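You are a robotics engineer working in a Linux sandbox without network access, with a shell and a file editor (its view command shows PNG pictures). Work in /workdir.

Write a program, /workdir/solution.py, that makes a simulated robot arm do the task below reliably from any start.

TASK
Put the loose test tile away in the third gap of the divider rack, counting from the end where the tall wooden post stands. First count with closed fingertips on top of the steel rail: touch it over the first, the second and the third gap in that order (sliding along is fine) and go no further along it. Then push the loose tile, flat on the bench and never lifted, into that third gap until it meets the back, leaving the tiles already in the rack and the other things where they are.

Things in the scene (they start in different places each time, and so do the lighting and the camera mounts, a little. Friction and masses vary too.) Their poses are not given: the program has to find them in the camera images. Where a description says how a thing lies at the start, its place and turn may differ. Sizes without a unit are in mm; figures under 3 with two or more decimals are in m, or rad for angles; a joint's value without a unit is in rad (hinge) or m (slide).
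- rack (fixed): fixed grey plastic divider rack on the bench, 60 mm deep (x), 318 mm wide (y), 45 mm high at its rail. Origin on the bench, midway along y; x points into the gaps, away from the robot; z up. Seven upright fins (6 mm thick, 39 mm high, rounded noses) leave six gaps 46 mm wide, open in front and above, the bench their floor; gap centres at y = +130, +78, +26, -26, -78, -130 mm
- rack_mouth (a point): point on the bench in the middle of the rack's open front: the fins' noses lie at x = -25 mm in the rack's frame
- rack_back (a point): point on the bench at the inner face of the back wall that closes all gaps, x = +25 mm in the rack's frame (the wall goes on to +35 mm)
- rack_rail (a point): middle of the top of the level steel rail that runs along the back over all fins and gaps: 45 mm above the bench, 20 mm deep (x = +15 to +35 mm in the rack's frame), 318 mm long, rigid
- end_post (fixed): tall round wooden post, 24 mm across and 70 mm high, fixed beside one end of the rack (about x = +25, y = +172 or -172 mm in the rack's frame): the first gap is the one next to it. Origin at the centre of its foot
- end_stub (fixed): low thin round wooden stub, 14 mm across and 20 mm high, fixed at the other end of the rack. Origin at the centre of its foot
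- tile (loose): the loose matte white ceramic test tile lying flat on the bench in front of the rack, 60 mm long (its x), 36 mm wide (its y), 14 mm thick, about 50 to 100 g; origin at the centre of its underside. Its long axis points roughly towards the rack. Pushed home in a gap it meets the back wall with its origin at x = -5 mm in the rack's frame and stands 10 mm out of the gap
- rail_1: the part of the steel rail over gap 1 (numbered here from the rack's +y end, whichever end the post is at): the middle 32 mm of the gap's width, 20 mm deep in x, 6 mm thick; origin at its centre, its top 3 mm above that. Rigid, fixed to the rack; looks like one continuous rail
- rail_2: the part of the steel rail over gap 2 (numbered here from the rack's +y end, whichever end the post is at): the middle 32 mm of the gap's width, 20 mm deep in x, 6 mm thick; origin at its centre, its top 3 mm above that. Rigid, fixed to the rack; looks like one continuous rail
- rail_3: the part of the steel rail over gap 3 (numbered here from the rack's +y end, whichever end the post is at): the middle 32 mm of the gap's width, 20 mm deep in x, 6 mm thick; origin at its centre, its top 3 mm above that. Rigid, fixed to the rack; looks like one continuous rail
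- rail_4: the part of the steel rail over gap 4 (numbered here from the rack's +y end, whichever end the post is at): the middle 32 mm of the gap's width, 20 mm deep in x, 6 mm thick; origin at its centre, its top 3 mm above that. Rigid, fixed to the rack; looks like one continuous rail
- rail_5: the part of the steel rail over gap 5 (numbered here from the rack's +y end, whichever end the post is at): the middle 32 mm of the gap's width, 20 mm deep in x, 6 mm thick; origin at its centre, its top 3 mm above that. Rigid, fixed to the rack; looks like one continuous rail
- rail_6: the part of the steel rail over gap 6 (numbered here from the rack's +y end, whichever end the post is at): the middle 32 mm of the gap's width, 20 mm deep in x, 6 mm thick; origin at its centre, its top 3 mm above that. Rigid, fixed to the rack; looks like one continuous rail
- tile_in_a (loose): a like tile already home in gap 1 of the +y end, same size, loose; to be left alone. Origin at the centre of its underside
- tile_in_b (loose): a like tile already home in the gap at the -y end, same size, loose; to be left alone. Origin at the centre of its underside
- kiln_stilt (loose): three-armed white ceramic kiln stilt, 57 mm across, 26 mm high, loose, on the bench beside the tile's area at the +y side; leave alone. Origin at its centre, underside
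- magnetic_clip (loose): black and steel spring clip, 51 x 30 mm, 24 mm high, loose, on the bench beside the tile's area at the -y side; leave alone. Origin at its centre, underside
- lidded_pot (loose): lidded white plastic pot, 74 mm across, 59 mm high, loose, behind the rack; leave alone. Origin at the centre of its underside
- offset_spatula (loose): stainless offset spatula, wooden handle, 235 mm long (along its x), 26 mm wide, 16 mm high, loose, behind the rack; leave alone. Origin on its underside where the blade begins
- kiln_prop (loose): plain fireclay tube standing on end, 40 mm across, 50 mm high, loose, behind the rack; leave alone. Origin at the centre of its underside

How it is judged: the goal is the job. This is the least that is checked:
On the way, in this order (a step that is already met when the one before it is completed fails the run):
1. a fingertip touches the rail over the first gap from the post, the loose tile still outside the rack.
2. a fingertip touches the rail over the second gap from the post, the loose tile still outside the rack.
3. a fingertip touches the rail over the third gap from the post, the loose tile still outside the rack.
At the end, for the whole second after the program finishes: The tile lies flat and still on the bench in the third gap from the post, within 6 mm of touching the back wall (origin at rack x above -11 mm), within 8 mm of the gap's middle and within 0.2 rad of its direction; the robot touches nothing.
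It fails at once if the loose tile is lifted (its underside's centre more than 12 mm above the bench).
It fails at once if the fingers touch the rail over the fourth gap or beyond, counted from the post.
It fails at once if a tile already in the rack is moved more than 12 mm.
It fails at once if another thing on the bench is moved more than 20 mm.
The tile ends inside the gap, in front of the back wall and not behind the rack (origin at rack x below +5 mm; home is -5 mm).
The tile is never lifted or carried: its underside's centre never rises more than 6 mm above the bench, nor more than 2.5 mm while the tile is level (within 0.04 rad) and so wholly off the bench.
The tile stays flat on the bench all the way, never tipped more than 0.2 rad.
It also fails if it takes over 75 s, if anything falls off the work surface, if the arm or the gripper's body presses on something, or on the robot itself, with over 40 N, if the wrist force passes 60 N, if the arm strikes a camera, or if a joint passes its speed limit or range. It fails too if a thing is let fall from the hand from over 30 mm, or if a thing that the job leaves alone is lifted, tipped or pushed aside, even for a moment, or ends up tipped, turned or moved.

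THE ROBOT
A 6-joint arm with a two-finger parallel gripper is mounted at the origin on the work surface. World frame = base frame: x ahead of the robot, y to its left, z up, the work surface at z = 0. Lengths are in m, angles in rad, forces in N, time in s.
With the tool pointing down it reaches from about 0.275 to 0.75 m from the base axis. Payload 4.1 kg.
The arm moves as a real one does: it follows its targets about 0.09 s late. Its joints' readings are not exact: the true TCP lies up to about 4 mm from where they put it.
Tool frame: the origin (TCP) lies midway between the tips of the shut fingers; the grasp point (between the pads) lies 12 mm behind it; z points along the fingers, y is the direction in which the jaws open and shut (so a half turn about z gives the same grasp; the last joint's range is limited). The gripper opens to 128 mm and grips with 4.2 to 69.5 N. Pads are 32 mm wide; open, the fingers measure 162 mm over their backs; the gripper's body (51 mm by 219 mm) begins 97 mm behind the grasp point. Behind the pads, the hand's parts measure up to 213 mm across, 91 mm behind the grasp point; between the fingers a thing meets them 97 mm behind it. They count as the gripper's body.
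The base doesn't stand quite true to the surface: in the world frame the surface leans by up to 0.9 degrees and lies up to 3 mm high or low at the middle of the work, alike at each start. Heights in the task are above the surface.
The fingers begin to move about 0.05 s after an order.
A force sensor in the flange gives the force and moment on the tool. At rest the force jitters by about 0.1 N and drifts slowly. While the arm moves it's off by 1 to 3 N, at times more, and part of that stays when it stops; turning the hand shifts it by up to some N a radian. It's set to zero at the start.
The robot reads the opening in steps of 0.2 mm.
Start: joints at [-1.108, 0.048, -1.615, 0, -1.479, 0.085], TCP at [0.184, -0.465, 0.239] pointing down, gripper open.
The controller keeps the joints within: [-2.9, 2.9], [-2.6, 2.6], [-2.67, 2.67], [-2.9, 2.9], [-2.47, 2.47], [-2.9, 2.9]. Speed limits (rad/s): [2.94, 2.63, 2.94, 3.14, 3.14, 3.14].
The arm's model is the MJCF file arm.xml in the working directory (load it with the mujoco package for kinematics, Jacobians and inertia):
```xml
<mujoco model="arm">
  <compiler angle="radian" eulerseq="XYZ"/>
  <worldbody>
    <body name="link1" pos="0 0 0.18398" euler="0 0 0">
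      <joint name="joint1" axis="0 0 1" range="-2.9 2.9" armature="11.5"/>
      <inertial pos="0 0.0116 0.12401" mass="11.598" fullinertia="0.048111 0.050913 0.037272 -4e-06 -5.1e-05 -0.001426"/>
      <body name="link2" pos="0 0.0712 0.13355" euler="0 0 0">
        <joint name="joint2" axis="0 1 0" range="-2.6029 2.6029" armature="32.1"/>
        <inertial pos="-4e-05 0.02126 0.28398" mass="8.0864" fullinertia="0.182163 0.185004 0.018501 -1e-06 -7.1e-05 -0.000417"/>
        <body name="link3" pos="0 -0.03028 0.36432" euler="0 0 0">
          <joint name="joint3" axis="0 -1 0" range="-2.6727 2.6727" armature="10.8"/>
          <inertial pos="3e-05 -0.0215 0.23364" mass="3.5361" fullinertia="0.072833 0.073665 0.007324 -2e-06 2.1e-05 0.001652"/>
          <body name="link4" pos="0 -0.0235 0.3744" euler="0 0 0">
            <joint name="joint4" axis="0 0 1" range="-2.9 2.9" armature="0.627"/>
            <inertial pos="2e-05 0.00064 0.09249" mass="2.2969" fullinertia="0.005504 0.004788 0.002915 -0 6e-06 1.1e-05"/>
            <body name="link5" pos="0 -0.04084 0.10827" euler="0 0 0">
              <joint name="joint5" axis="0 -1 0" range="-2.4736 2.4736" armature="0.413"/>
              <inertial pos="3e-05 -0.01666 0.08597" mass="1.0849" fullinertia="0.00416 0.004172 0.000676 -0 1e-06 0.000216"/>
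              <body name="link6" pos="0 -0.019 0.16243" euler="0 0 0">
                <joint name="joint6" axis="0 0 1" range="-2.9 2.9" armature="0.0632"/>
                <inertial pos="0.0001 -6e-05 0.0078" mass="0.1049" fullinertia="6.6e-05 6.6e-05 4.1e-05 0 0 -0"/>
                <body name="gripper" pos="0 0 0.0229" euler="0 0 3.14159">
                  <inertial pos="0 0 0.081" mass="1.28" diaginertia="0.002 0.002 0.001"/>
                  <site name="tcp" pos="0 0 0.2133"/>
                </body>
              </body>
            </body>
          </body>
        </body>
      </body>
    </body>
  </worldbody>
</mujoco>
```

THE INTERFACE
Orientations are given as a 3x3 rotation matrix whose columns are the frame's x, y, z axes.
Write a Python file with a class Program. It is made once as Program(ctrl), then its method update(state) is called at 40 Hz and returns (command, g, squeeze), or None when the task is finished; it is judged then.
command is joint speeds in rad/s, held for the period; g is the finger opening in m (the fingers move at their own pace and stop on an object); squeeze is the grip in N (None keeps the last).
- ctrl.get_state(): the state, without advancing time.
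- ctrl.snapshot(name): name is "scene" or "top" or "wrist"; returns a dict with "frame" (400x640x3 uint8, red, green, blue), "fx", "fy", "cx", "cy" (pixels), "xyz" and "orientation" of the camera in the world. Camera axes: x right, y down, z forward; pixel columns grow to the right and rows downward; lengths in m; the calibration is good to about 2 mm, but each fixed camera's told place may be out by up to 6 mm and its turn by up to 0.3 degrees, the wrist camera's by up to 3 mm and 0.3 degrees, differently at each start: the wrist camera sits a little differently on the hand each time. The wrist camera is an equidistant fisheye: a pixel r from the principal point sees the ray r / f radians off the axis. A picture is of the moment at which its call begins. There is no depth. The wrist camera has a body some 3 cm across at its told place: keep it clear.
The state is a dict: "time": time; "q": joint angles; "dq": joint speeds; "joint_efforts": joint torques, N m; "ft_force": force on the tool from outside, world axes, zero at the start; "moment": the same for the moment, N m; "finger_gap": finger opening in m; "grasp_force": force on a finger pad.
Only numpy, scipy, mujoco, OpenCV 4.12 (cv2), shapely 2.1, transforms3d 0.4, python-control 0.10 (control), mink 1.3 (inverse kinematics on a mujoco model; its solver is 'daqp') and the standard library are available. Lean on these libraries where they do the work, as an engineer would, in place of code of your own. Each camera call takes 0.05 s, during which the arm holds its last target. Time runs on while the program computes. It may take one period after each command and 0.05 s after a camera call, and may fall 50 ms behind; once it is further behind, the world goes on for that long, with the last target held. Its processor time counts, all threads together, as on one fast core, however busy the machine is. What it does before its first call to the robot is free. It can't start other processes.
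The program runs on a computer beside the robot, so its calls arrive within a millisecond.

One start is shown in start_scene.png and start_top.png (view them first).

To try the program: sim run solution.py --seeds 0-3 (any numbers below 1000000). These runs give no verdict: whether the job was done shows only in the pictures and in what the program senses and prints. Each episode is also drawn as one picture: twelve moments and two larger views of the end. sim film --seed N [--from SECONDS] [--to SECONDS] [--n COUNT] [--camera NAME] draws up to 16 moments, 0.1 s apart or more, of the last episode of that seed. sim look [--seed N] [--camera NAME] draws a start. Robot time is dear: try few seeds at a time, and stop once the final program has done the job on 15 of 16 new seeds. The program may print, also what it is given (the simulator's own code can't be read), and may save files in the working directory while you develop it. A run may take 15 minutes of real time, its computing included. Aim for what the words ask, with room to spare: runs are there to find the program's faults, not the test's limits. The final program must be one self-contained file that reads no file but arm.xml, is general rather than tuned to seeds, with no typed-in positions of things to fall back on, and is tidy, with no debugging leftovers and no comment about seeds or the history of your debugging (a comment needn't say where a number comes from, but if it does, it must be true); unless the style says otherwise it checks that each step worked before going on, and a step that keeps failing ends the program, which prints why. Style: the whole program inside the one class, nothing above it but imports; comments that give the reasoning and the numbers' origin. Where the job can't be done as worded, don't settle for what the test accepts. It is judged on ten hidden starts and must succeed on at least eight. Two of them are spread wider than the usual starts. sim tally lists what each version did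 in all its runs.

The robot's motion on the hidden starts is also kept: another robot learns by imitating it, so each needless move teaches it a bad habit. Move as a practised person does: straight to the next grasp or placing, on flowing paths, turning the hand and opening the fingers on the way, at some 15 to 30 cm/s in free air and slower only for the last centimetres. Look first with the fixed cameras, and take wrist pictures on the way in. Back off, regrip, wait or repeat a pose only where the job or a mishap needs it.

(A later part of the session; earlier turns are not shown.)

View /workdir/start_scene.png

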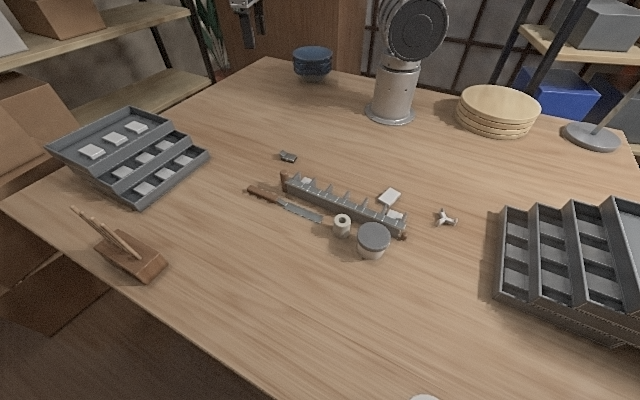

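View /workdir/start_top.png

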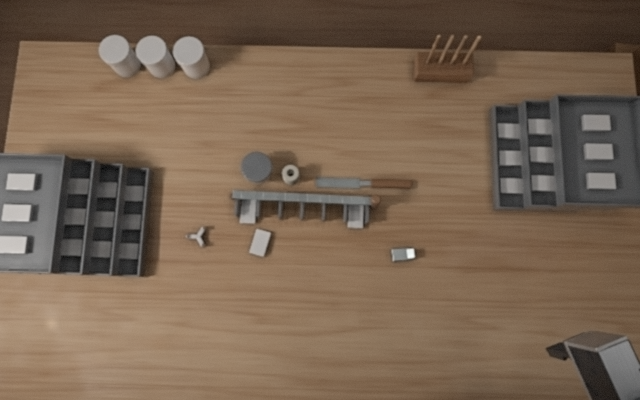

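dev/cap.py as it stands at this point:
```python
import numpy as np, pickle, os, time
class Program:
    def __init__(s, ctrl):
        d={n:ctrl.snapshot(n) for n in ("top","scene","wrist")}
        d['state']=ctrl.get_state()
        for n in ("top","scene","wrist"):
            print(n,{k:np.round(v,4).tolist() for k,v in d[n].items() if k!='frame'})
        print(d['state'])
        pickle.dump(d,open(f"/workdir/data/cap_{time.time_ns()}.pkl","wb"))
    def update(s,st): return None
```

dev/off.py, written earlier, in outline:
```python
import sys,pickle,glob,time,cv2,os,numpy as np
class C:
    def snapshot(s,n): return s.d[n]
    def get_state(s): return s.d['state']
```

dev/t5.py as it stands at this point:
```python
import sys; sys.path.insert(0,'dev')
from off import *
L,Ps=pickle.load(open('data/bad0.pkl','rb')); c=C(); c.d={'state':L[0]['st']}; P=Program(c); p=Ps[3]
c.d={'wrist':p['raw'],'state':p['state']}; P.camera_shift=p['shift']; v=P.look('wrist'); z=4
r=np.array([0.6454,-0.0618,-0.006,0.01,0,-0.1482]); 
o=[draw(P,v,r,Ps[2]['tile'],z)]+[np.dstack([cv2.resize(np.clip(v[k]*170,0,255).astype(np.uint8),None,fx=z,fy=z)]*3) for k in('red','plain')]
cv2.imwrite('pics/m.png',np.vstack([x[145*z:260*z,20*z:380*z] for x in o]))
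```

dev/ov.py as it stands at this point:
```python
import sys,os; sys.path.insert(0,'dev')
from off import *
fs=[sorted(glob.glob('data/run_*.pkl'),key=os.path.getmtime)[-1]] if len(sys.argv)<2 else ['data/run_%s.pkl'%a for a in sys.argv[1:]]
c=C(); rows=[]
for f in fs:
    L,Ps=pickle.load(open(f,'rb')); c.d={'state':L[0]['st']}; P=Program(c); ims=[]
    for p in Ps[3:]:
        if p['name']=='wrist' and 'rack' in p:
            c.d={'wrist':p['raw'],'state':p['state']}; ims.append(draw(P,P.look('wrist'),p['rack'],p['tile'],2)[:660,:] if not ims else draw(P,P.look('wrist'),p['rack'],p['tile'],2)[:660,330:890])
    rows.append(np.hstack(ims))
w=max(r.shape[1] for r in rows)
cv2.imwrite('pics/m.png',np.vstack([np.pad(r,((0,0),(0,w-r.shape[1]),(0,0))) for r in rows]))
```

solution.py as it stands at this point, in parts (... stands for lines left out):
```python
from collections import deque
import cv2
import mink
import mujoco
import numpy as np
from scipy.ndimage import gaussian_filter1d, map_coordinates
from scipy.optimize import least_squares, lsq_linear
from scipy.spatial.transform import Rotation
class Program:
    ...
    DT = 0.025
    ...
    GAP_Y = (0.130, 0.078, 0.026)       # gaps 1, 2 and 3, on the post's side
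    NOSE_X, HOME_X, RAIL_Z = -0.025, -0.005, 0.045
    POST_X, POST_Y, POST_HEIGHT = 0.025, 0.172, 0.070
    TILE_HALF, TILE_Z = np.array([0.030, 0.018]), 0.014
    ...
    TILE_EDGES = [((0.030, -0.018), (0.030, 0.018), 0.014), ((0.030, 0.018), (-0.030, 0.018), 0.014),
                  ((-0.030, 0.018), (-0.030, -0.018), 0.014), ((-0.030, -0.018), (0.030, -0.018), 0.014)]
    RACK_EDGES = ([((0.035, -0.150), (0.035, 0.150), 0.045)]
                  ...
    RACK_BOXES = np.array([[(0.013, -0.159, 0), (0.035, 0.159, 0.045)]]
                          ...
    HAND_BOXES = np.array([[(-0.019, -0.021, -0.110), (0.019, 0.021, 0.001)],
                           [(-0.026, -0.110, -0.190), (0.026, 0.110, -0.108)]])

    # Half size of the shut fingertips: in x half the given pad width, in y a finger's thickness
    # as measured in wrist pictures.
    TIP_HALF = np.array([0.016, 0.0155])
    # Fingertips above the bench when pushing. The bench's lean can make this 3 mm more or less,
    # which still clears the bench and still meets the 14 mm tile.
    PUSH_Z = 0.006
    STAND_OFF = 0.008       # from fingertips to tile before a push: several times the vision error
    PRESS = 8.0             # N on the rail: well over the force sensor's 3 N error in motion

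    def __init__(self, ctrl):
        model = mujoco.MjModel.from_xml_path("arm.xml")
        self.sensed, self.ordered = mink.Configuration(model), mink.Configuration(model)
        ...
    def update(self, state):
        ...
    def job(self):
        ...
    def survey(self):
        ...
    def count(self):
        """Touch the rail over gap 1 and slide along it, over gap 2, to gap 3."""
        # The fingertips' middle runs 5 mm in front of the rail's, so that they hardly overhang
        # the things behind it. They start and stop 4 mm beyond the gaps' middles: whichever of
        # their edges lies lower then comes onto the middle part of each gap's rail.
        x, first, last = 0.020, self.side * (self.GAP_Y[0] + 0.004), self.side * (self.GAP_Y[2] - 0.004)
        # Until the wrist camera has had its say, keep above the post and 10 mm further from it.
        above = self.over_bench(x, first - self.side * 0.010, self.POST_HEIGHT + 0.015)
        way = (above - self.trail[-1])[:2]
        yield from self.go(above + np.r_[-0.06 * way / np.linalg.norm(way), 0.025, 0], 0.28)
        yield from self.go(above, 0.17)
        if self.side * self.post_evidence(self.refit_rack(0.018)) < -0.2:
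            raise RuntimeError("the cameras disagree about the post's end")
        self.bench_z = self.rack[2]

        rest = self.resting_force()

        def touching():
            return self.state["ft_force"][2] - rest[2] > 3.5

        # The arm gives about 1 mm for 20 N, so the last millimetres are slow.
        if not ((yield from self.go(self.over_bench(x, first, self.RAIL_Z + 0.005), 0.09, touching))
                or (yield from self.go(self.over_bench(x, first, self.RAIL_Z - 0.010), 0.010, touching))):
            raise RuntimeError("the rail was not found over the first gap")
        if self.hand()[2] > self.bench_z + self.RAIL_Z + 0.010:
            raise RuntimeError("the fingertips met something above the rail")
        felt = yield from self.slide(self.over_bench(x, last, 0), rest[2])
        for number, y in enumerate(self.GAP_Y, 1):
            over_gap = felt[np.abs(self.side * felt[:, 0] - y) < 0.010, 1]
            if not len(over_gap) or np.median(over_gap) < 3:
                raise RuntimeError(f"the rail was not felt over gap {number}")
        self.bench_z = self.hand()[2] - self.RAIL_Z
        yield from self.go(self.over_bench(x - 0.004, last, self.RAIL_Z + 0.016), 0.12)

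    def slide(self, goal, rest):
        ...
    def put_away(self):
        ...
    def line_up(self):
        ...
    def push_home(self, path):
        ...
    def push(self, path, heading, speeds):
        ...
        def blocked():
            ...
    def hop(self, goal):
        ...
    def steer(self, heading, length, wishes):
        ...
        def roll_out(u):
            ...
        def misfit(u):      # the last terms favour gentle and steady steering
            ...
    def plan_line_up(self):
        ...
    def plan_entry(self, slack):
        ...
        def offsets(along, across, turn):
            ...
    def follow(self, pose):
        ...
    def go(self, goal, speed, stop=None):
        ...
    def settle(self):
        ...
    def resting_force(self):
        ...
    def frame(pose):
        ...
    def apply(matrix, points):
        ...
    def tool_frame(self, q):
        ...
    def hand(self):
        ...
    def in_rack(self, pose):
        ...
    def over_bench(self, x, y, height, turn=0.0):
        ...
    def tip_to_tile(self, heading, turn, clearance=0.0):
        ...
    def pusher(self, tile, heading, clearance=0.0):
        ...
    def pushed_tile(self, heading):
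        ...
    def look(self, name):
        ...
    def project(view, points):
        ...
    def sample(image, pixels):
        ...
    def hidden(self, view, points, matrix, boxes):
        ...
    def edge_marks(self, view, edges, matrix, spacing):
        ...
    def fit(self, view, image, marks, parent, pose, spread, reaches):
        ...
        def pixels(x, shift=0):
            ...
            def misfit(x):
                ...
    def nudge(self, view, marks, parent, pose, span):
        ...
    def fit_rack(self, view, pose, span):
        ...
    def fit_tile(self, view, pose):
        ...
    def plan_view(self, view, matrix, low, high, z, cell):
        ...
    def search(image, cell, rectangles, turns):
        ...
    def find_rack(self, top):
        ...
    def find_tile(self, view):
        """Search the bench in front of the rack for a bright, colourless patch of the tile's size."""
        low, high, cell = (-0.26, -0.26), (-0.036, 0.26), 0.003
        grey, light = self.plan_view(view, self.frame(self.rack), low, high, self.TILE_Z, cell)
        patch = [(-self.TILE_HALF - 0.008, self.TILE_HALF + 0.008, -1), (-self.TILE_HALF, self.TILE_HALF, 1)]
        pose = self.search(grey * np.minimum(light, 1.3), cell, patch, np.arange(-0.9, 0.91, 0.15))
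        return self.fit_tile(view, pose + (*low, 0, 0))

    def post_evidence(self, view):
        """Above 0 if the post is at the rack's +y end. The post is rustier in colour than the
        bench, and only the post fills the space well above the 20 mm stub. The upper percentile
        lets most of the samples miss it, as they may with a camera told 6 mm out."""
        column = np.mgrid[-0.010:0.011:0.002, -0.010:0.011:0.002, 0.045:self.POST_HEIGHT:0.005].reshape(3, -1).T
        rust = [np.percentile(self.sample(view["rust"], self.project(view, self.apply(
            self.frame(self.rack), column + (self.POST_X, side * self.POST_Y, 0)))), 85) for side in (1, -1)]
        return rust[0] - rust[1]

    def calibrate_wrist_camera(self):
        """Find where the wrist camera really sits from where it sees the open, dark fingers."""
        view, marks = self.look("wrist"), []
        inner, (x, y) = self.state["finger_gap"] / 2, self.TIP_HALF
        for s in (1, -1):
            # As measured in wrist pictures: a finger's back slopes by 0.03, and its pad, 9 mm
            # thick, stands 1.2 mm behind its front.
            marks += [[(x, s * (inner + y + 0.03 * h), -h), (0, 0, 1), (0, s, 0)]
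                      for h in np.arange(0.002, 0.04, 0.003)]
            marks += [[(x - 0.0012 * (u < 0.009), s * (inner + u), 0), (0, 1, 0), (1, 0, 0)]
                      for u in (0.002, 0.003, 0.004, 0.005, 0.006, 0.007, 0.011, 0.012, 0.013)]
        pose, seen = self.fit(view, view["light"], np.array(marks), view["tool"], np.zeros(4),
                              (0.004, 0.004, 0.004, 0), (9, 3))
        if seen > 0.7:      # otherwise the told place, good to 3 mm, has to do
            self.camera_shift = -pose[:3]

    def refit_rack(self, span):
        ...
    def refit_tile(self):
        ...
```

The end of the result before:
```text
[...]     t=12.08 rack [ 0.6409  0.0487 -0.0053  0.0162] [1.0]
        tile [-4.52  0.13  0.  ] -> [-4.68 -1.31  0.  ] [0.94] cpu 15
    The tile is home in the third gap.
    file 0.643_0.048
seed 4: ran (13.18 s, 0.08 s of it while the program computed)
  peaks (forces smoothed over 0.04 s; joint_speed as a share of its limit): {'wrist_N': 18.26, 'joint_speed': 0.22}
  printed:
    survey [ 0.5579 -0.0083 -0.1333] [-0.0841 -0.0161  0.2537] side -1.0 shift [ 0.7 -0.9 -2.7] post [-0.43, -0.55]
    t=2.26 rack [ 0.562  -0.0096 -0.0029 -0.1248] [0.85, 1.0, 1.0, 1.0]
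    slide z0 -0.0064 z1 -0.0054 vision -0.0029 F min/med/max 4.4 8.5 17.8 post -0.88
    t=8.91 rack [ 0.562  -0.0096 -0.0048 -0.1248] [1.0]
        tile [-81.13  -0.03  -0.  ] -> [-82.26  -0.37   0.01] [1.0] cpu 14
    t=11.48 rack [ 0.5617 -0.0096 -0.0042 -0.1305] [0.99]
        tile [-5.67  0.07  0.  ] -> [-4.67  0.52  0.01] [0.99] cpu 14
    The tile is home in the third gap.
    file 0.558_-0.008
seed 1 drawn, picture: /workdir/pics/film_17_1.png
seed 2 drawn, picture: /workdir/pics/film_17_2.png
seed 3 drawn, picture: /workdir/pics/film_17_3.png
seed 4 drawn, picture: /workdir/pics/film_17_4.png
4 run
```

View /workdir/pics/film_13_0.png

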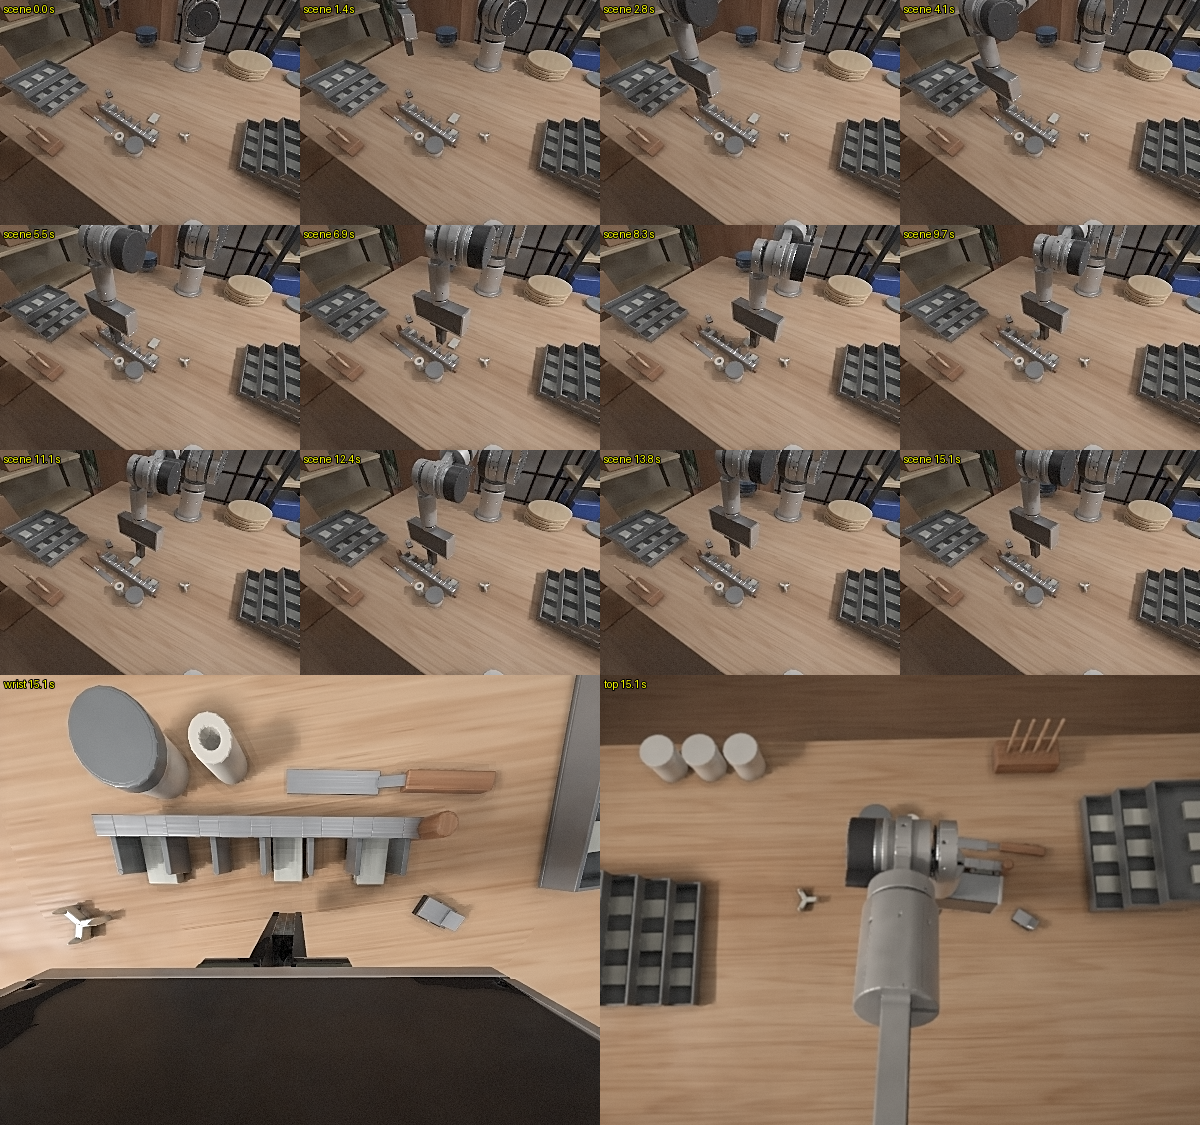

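```bash
cd /workdir; python - <<'E'
s=open('solution.py').read()
def rep(a,b):
    global s
    assert s.count(a)==1,a
    s=s.replace(a,b)
rep('''        # The arm gives about 1 mm for 20 N, so the last millimetres are slow.
        if not ((yield from self.go(self.over_bench(x, first, self.RAIL_Z + 0.005), 0.09, touching))
                or (yield from self.go(self.over_bench(x, first, self.RAIL_Z - 0.010), 0.010, touching))):
            raise''','''        # The bench's lean leaves the height seen some 3 mm out at the rail's ends, and the arm
        # gives only about 1 mm for 20 N, so the last centimetre is taken ever more slowly.
        for height, speed in ((0.013, 0.10), (0.005, 0.035), (-0.010, 0.012)):
            if (yield from self.go(self.over_bench(x, first, self.RAIL_Z + height), speed, touching)):
                break
        else:
            raise''')
rep("PUSH_Z = 0.006","PUSH_Z = 0.007")
open('solution.py','w').write(s)
E
sed -i '/print/d; /for n in ("top","scene","wrist"):$/d; s#data/cap_#data/cap2_#' dev/cap.py; sim run dev/cap.py --seeds 100-129 | tail -1
cat > dev/t7.py <<'E'
import sys; sys.path.insert(0,'dev')
from off import *
c=C(); o=[]
for f in sorted(glob.glob('data/cap2_*.pkl')):
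    c.d=pickle.load(open(f,'rb')); P=Program(c); P.survey(); top=P.look('top')
    print(P.rack[[0,1,3]],round(P.find_rack(top)[1],2),P.tile[[0,1,3]],'off %.3f'%(P.tile[1]-P.side*.026),round(P.find_tile(top)[1],2),'%.2f %.2f'%(P.post_evidence(top),P.post_evidence(P.look('scene'))),(P.camera_shift*1e3).round(1),P.plan_entry(.0015) is not None)
    gx,gy=np.mgrid[.11:-.17:-.0014,.28:-.28:-.0014]; R=P.frame(P.rack)
    px=P.project(top,P.apply(R,np.dstack([gx,gy,0*gx+.014]))).astype(np.float32)
    im=cv2.remap(top['frame'][...,::-1],px[...,0],px[...,1],cv2.INTER_CUBIC)
    f=lambda p:np.int32(np.c_[(.28-p[:,1])/.0014,(.11-p[:,0])/.0014])
    sq=np.array([[1,1,0],[1,-1,0],[-1,-1,0],[-1,1,0]])
    cv2.polylines(im,[f(P.apply(P.frame(P.tile),sq*[.03,.018,0]))],True,(0,255,0))
    h,path=P.plan_line_up(); cv2.polylines(im,[f(P.apply(P.frame(P.in_rack(P.pusher(P.tile,h,.008))),sq*.016))],True,(0,0,255))
    cv2.circle(im,tuple(int(a) for a in f(np.array([[.04,P.side*.175]]))[0]),14,(255,0,0)); o.append(im)
cv2.imwrite('pics/m.png',np.vstack([np.hstack(o[i:i+5]) for i in range(0,30,5)]))
E
python dev/t7.py
```

View /workdir/pics/m.png

```text
30 run
[ 0.5731  0.0283 -0.0684] 0.93 [-0.0867  0.0599  0.214 ] off 0.034 1.0 0.30 2.09 [ 0.1 -0.3 -3.4] False
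[ 0.6337 -0.0792  0.0234] 0.85 [-0.081  -0.0061  0.1994] off -0.032 1.0 0.41 0.65 [ 2.7 -1.   0.1] False
[ 0.6025 -0.0956 -0.1387] 0.88 [-0.0888  0.0284  0.0584] off 0.002 1.0 0.46 1.07 [ 3.   0.  -0.3] True
[ 0.5319 -0.1066  0.1019] 0.94 [-0.081  -0.0132 -0.0864] off 0.013 1.0 -0.32 -0.90 [ 2.4 -1.7 -0.7] False
[ 0.5852 -0.0257 -0.0086] 0.87 [-0.0798 -0.0659 -0.0893] off -0.040 1.0 -0.41 -0.65 [ 0.7 -3.6 -0.2] False
[ 0.544  -0.0007 -0.0271] 0.86 [-0.0925  0.1021 -0.0929] off 0.128 1.0 -0.58 -0.57 [ 0.9 -0.5  0.3] False
[ 0.5738 -0.018   0.0656] 0.78 [-0.0891 -0.1001  0.1149] off -0.074 1.0 -0.53 -1.10 [ 1.3 -1.4 -2.2] False
[ 0.5767  0.1175 -0.1131] 0.92 [-0.0832  0.0537 -0.1454] off 0.080 1.0 -0.89 -1.15 [ 2.6  0.2 -0.1] False
[0.5935 0.054  0.0037] 0.91 [-0.0868 -0.0955 -0.0302] off -0.069 0.99 -0.52 -0.44 [ 2.8 -0.6  0.8] False
[ 0.5288  0.0203 -0.0512] 0.85 [-0.0835 -0.0211  0.2677] off -0.047 1.0 0.22 0.96 [ 3.1  0.1 -2.2] False
[ 0.5456  0.0502 -0.0551] 0.82 [-0.0852  0.0344  0.1442] off 0.008 1.0 0.27 0.23 [ 0.2 -3.1 -0.1] False
[0.57   0.0418 0.0405] 0.82 [-0.0807 -0.0935 -0.0595] off -0.120 1.0 0.30 1.24 [ 2.1 -1.4 -0.8] False
[ 0.5442  0.093  -0.144 ] 0.94 [-0.0815  0.1012  0.2454] off 0.127 1.0 -0.32 -0.47 [ 0.9 -2.4 -0.4] False
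[ 0.5303 -0.0413  0.053 ] 0.86 [-0.0925  0.0119 -0.0899] off -0.014 1.0 0.43 0.79 [ 2.1 -0.5 -2.5] False
[ 0.5147 -0.0548  0.029 ] 0.88 [-0.0828 -0.047  -0.122 ] off -0.073 1.0 0.45 1.11 [-1.4 -0.8 -0.7] False
[ 0.5349 -0.0342  0.093 ] 0.86 [-0.0879 -0.0097 -0.0453] off -0.036 1.0 0.51 0.80 [-0.3 -0.1 -4.1] False
[ 0.5314  0.0456 -0.0515] 0.85 [-0.0872 -0.1103  0.1981] off -0.084 1.0 -0.43 -0.41 [ 0.1 -0.6 -3.3] False
[ 0.5669 -0.0177 -0.1114] 0.86 [-0.0807 -0.0669  0.0606] off -0.041 1.0 -0.75 -1.45 [ 4.1 -1.   1.2] False
[0.5265 0.0287 0.1211] 0.88 [-0.0911  0.0974 -0.2308] off 0.123 1.0 -0.46 -1.01 [-1.6  1.3 -1.3] False
[ 0.5178 -0.0107 -0.0903] 0.76 [-0.0812  0.0385 -0.0239] off 0.013 1.0 0.42 0.97 [ 0.9  0.9 -1. ] False
[ 0.6185 -0.1036  0.0456] 0.91 [-0.0845 -0.0326  0.0385] off -0.007 1.0 -0.54 -1.34 [ 0.5  1.1 -1.5] False
[0.5309 0.0361 0.0207] 0.84 [-0.082   0.0962  0.1579] off 0.122 1.0 0.34 -0.70 [-0.5 -2.5 -0. ] False
[ 0.5845 -0.0996 -0.0881] 0.89 [-0.0817  0.03    0.1694] off 0.056 1.0 0.18 -1.21 [ 1.9 -0.8 -2.1] False
[ 0.566   0.0249 -0.0977] 0.85 [-0.0895  0.0696  0.1317] off 0.096 1.0 -0.58 -0.77 [ 1.7 -0.4  0.1] False
[ 0.5734 -0.0507  0.0585] 0.86 [-0.0908  0.1067  0.1215] off 0.133 1.0 -0.50 -1.01 [ 3.  -1.1 -1.9] False
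[0.519  0.0384 0.145 ] 0.85 [-0.0911 -0.0874 -0.1606] off -0.061 1.0 -0.51 -1.58 [ 1.8  0.4 -1.1] False
[ 0.6187 -0.0986  0.1116] 0.94 [-0.0917  0.0995  0.1663] off 0.125 1.0 -0.33 -0.64 [ 1.9  0.4 -1.8] False
[ 0.5546 -0.0182 -0.0975] 0.81 [-0.0815 -0.0624 -0.1142] off -0.036 1.0 -0.44 -0.62 [ 1.1 -1.3 -0.5] False
[ 0.5263  0.0347 -0.0262] 0.81 [-0.0891  0.0692 -0.1954] off 0.043 1.0 0.32 2.17 [-1.  -1.7 -0.5] False
[ 0.558  -0.0058  0.1195] 0.83 [-0.0782 -0.0993  0.2113] off -0.073 0.99 -0.80 -1.21 [ 2.4  1.  -1.4] False
```

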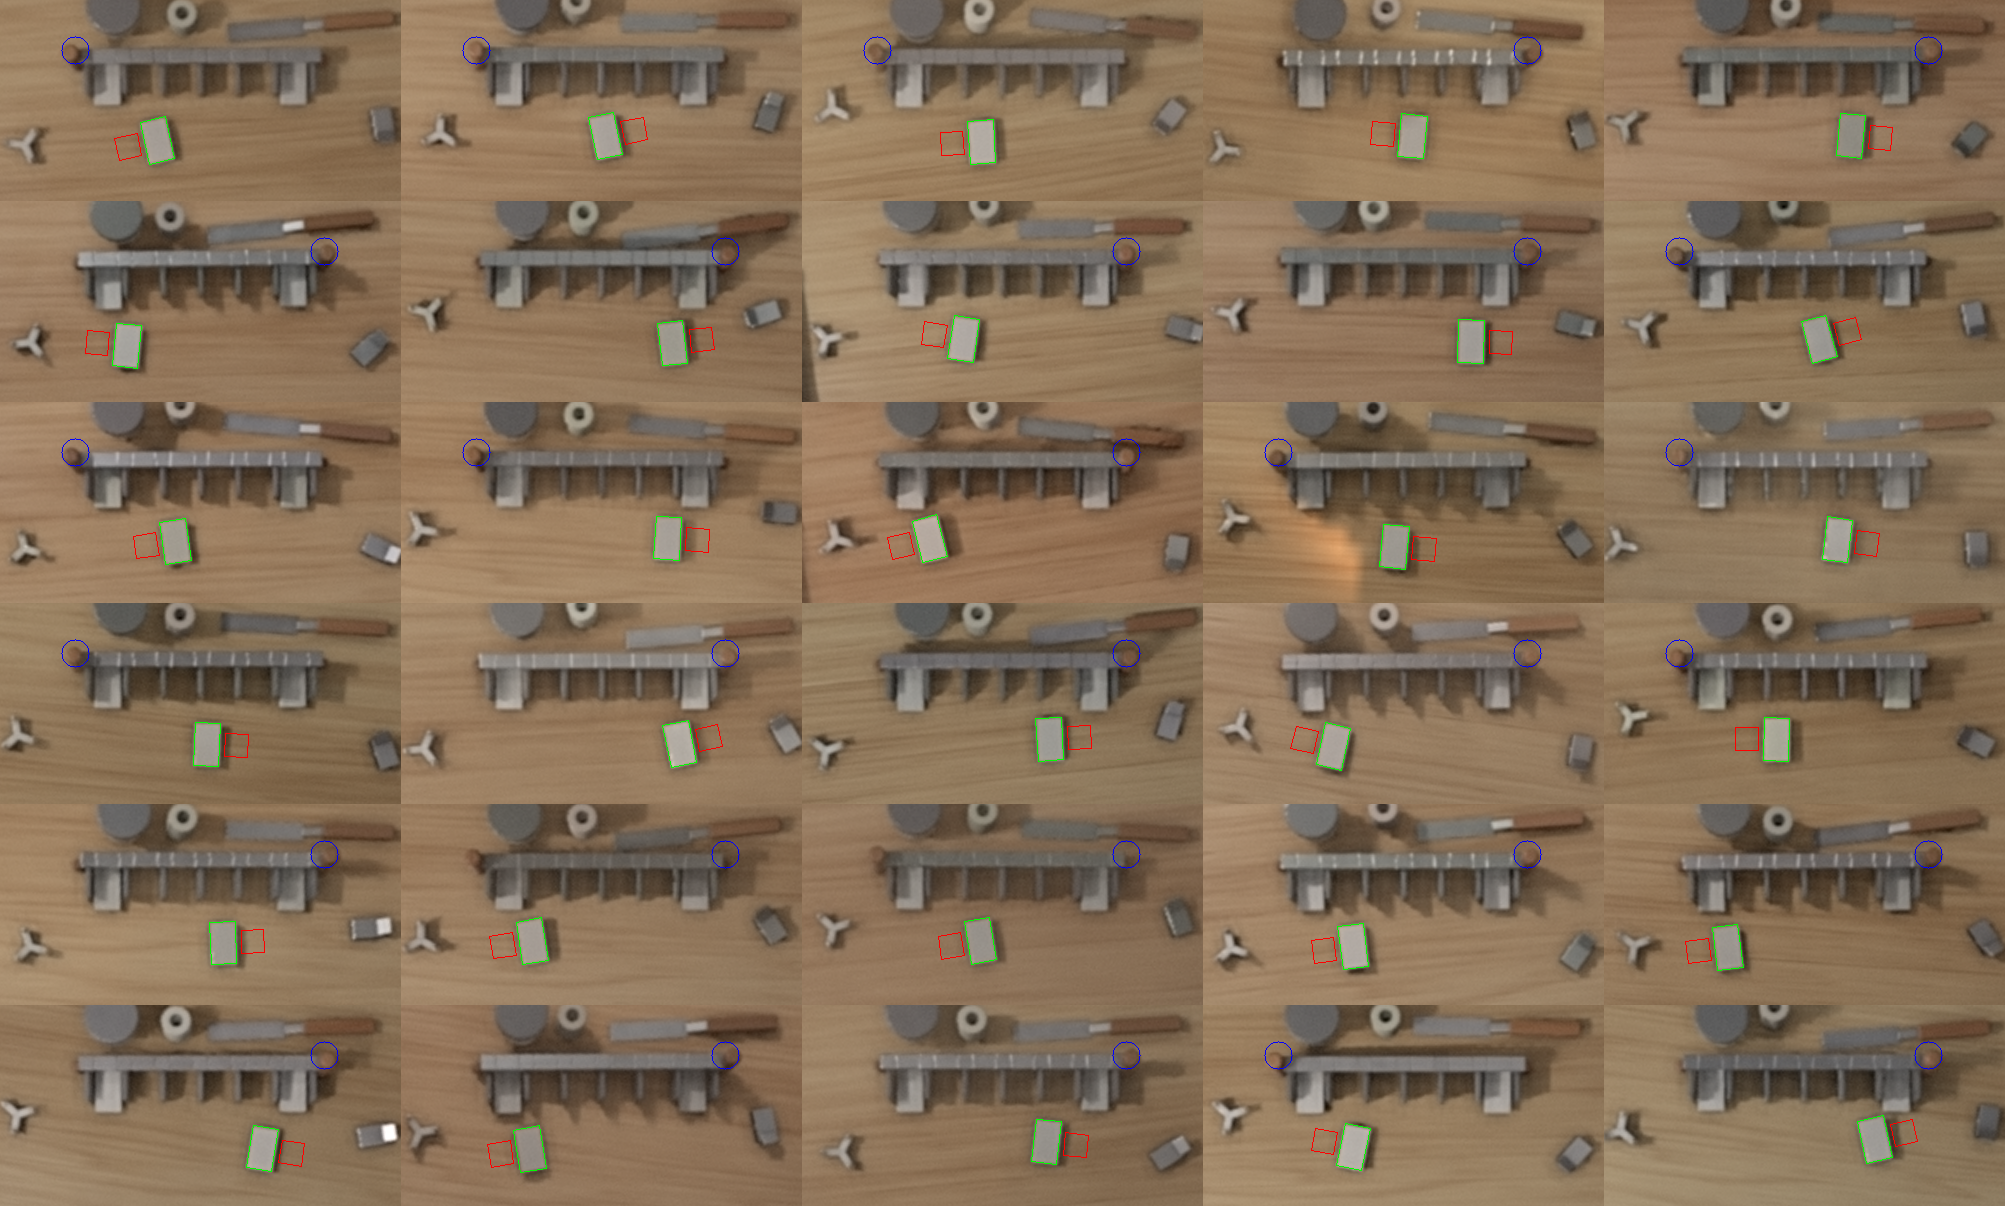

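```bash
cd /workdir; cat > dev/t8.py <<'E'
import sys; sys.path.insert(0,'dev')
from off import *
c=C(); o=[]
fs=sorted(glob.glob('data/cap2_*.pkl'))
for i in (21,22,10,9,13,3,12,16):
    c.d=pickle.load(open(fs[i],'rb')); P=Program(c); P.survey(); r=[]
    col=np.mgrid[-0.010:0.011:0.002, -0.010:0.011:0.002, 0.045:.07:0.005].reshape(3,-1).T
    for n in('top','scene'):
        v=P.look(n)
        for s in(1,-1):
            px=P.project(v,P.apply(P.frame(P.rack),col+(.025,s*.172,0))); u,w=px.mean(0).astype(int)
            print(i,n,s,np.percentile(P.sample(v['rust'],px),[15,50,85]).round(2),end=' | ')
            for im in (v['frame'][...,::-1],np.dstack([np.clip(v['rust']*110,0,255).astype(np.uint8)]*3)):
                a=cv2.resize(im[w-18:w+18,u-18:u+18],None,fx=6,fy=6,interpolation=cv2.INTER_CUBIC)
                cv2.polylines(a,[cv2.convexHull(np.int32((px-[u-18,w-18]+.5)*6))],True,(0,255,0)); r.append(a)
    print(); o.append(np.hstack(r))
cv2.imwrite('pics/m.png',np.vstack(o))
c.d=pickle.load(open(fs[13],'rb')); P=Program(c); P.survey(); v=P.look('top')
for p in [(-.09,.085,0),(-.09,.2,0),(-.09,-.1,0),(-.09,.012,.014),(-.025,.13,.014)]:
    px=P.project(v,P.apply(P.frame(P.rack),[p])); print(p,P.sample(v['red'],px),P.sample(v['light'],px))
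E
python dev/t8.py
```

View /workdir/pics/m.png

```text
21 top 1 [1.27 1.51 1.65] | 21 top -1 [0.71 1.17 1.31] | 21 scene 1 [0.44 1.22 2.07] | 21 scene -1 [0.89 1.   2.77] | 
22 top 1 [1.18 1.28 1.37] | 22 top -1 [0.94 1.12 1.19] | 22 scene 1 [0.38 1.09 1.43] | 22 scene -1 [0.66 1.1  2.64] | 
10 top 1 [1.17 1.37 1.55] | 10 top -1 [0.61 1.14 1.27] | 10 scene 1 [0.48 0.78 1.37] | 10 scene -1 [1.   1.08 1.14] | 
9 top 1 [1.17 1.26 1.42] | 9 top -1 [0.61 0.98 1.2 ] | 9 scene 1 [0.89 1.62 2.27] | 9 scene -1 [0.94 1.11 1.3 ] | 
13 top 1 [1.11 1.4  1.54] | 13 top -1 [0.86 1.04 1.11] | 13 scene 1 [0.27 1.18 1.84] | 13 scene -1 [0.97 1.01 1.05] | 
3 top 1 [0.54 1.12 1.29] | 3 top -1 [1.27 1.49 1.61] | 3 scene 1 [1.07 1.14 1.22] | 3 scene -1 [0.98 1.46 2.12] | 
12 top 1 [0.84 0.92 1.  ] | 12 top -1 [0.9  1.2  1.32] | 12 scene 1 [0.99 1.03 1.1 ] | 12 scene -1 [1.02 1.26 1.56] | 
16 top 1 [0.77 0.97 1.03] | 16 top -1 [1.   1.36 1.46] | 16 scene 1 [1.04 1.11 1.14] | 16 scene -1 [1.22 1.41 1.55] | 
(-0.09, 0.085, 0) [1.4331] [1.35]
(-0.09, 0.2, 0) [1.103] [1.0842]
(-0.09, -0.1, 0) [1.117] [0.9248]
(-0.09, 0.012, 0.014) [0.1602] [1.3029]
(-0.025, 0.13, 0.014) [0.2446] [0.9972]
```

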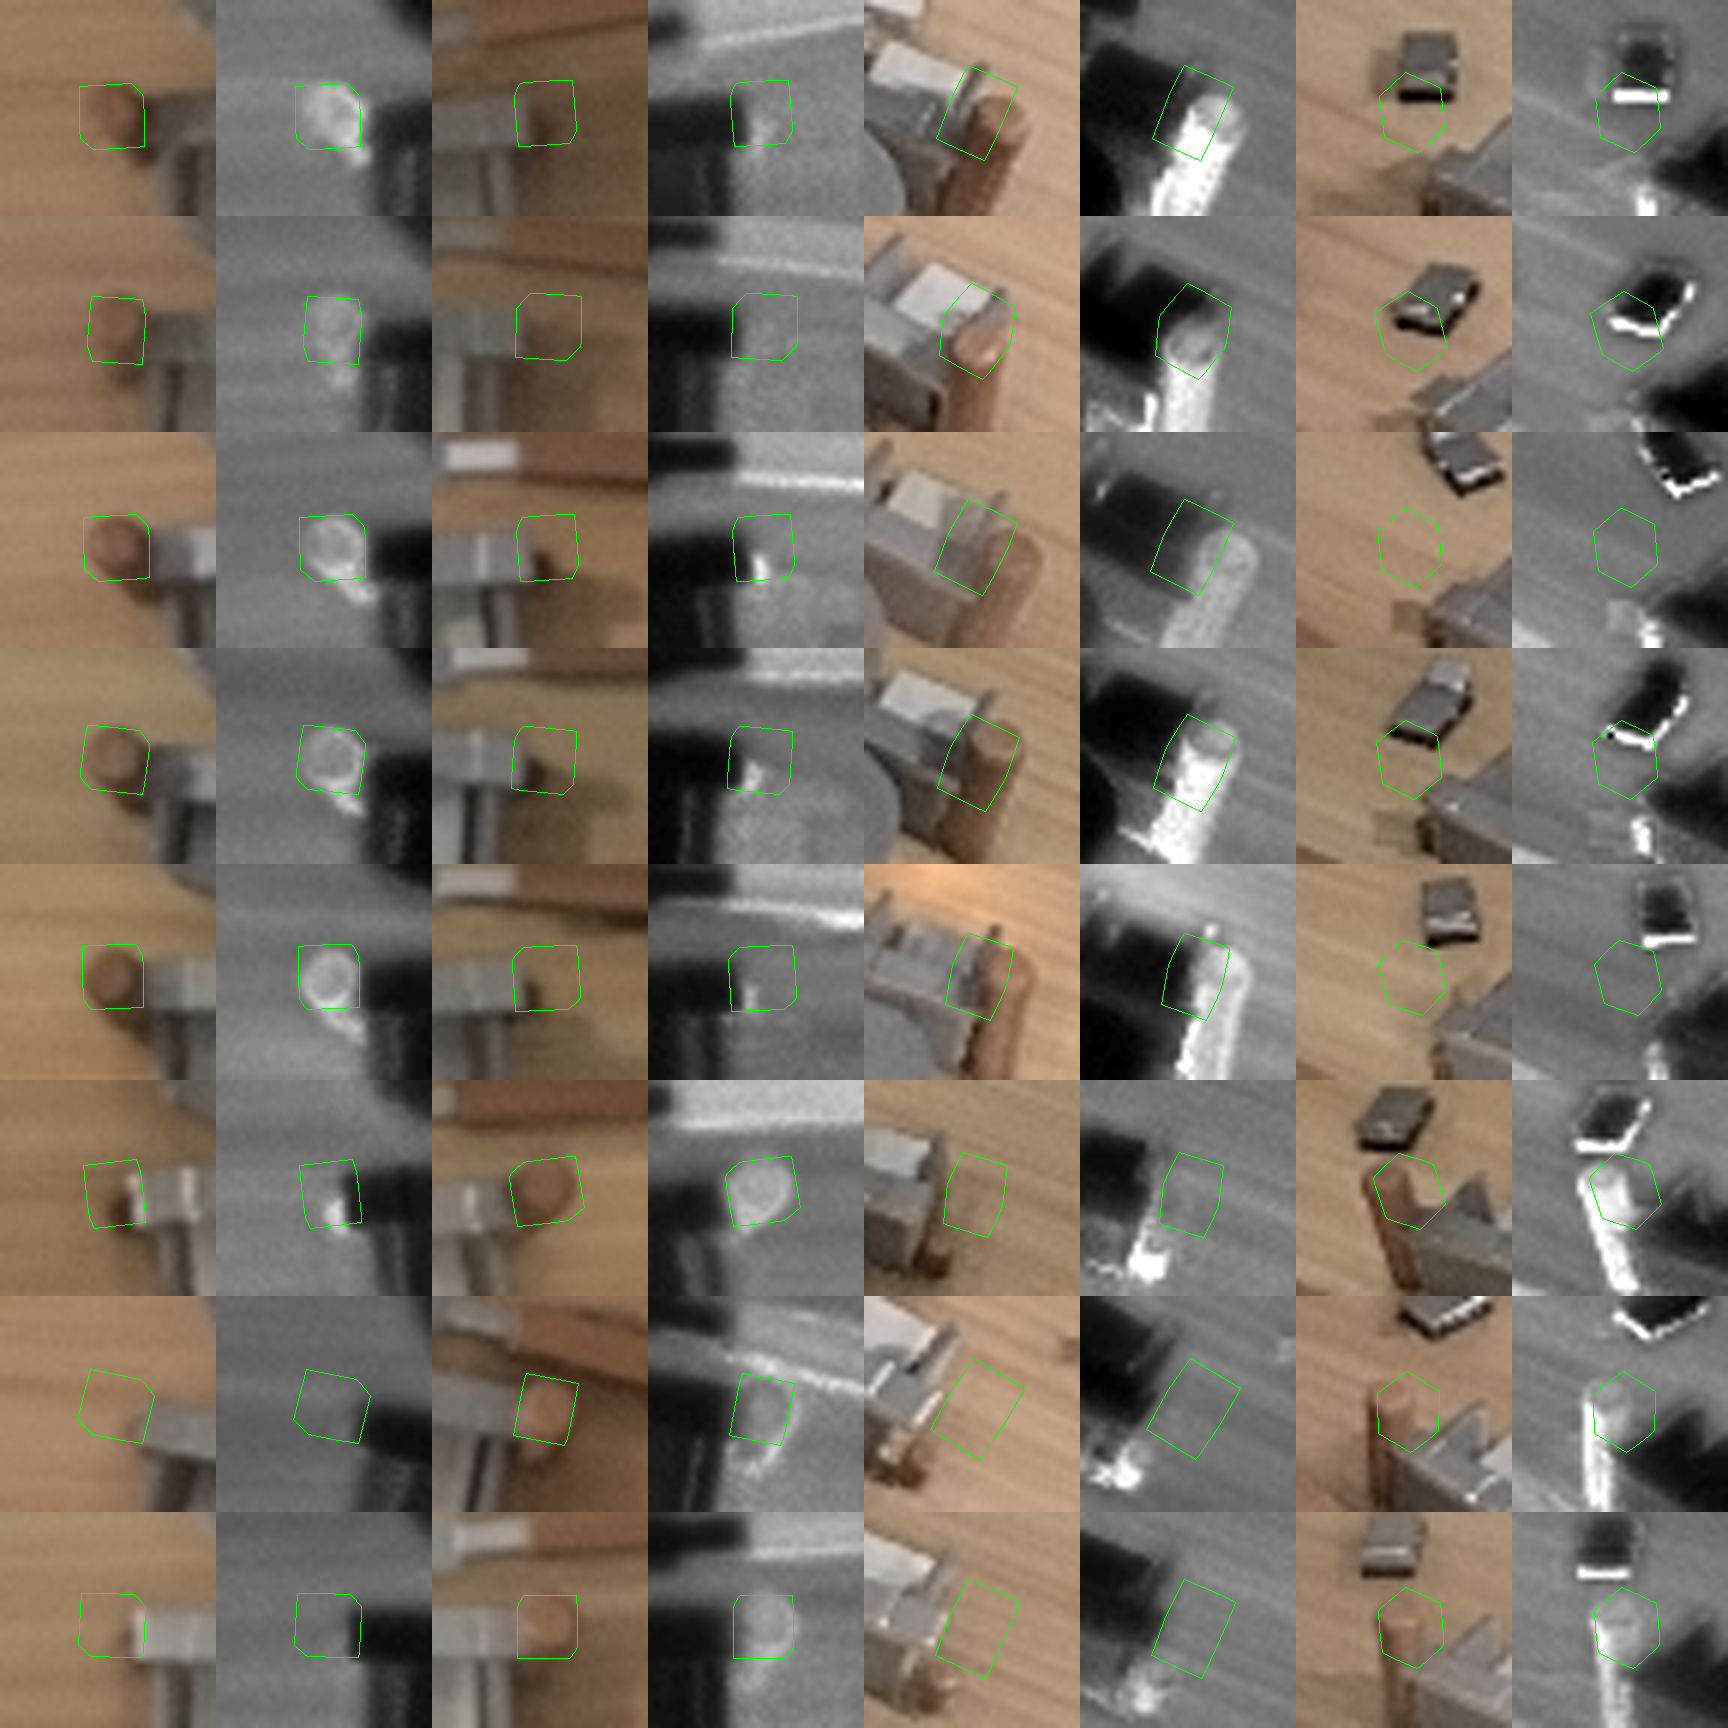

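```bash
cd /workdir; python - <<'E'
s=open('solution.py').read()
a=s.index("    def post_evidence"); b=s.index("    def calibrate_wrist")
s=s[:a]+'''    def post_evidence(self, view):
        """Above 0 if the post is at the rack's +y end. The post is rustier in colour than the
        bench all along its shaft above the stub's 20 mm. Dark edges are rusty too, but thin, so
        the lower quartile over the shaft counts, at the best place within the cameras' error."""
        shaft = np.mgrid[-0.005:0.006:0.005, -0.005:0.006:0.005, 0.030:self.POST_HEIGHT:0.005].reshape(3, -1).T
        shifts = np.mgrid[-0.012:0.013:0.003, -0.012:0.013:0.003, 0:1].reshape(3, -1, 1).transpose(1, 2, 0)
        rust = []
        for side in (1, -1):
            points = self.apply(self.frame(self.rack), shaft + shifts + (self.POST_X, side * self.POST_Y, 0))
            rust.append(np.percentile(self.sample(view["rust"], self.project(view, points)), 25, axis=1).max())
        return rust[0] - rust[1]

'''+s[b:]
open('solution.py','w').write(s)
E
cat > dev/t9.py <<'E'
import sys; sys.path.insert(0,'dev')
from off import *
c=C(); o=[]
for f in sorted(glob.glob('data/cap*.pkl')):
    c.d=pickle.load(open(f,'rb')); P=Program(c); P.survey()
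    print('%+.2f %+.2f'%(P.post_evidence(P.look('top')),P.post_evidence(P.look('scene'))),end=' | '); o.append(0)
    if len(o)%5==0: print()
print()
for f in glob.glob('data/run_*.pkl'):
    p=pickle.load(open(f,'rb'))[1][3]; c.d={'wrist':p['raw'],'state':p['state']}; P.camera_shift*=0; P.rack=p['rack']; t=time.time(); v=P.look('wrist'); print(P.post_evidence(v),time.time()-t)
E
python dev/t9.py
```

```text
+0.25 +1.85 | +0.35 +0.99 | +0.33 +1.19 | -0.34 -0.75 | -0.33 -0.40 | 
-0.52 -0.37 | -0.47 -0.56 | -0.81 -1.09 | -0.42 -0.41 | +0.09 +0.94 | 
+0.13 +0.32 | +0.25 +1.18 | -0.37 -0.56 | +0.37 +0.78 | +0.33 +0.96 | 
+0.36 +1.02 | -0.33 -0.35 | -0.72 -1.12 | -0.40 -0.81 | +0.26 +0.89 | 
-0.46 -0.64 | +0.31 +1.05 | +0.13 +0.34 | -0.44 -0.45 | -0.42 -0.60 | 
-0.52 -1.00 | -0.23 -0.30 | -0.42 -0.41 | +0.21 +1.64 | -0.81 -1.15 | 
+0.73 +0.94 | +0.32 +1.34 | +0.27 +0.78 | -0.41 -0.27 | +0.52 +0.89 | 
+0.00 +0.72 | -0.39 -0.43 | -0.36 -0.42 | 
0.7446221 0.0025458335876464844
0.3480636 0.002492189407348633
-0.7537879 0.0025017261505126953
-0.6605947 0.002520322799682617
0.95588356 0.0024442672729492188
```

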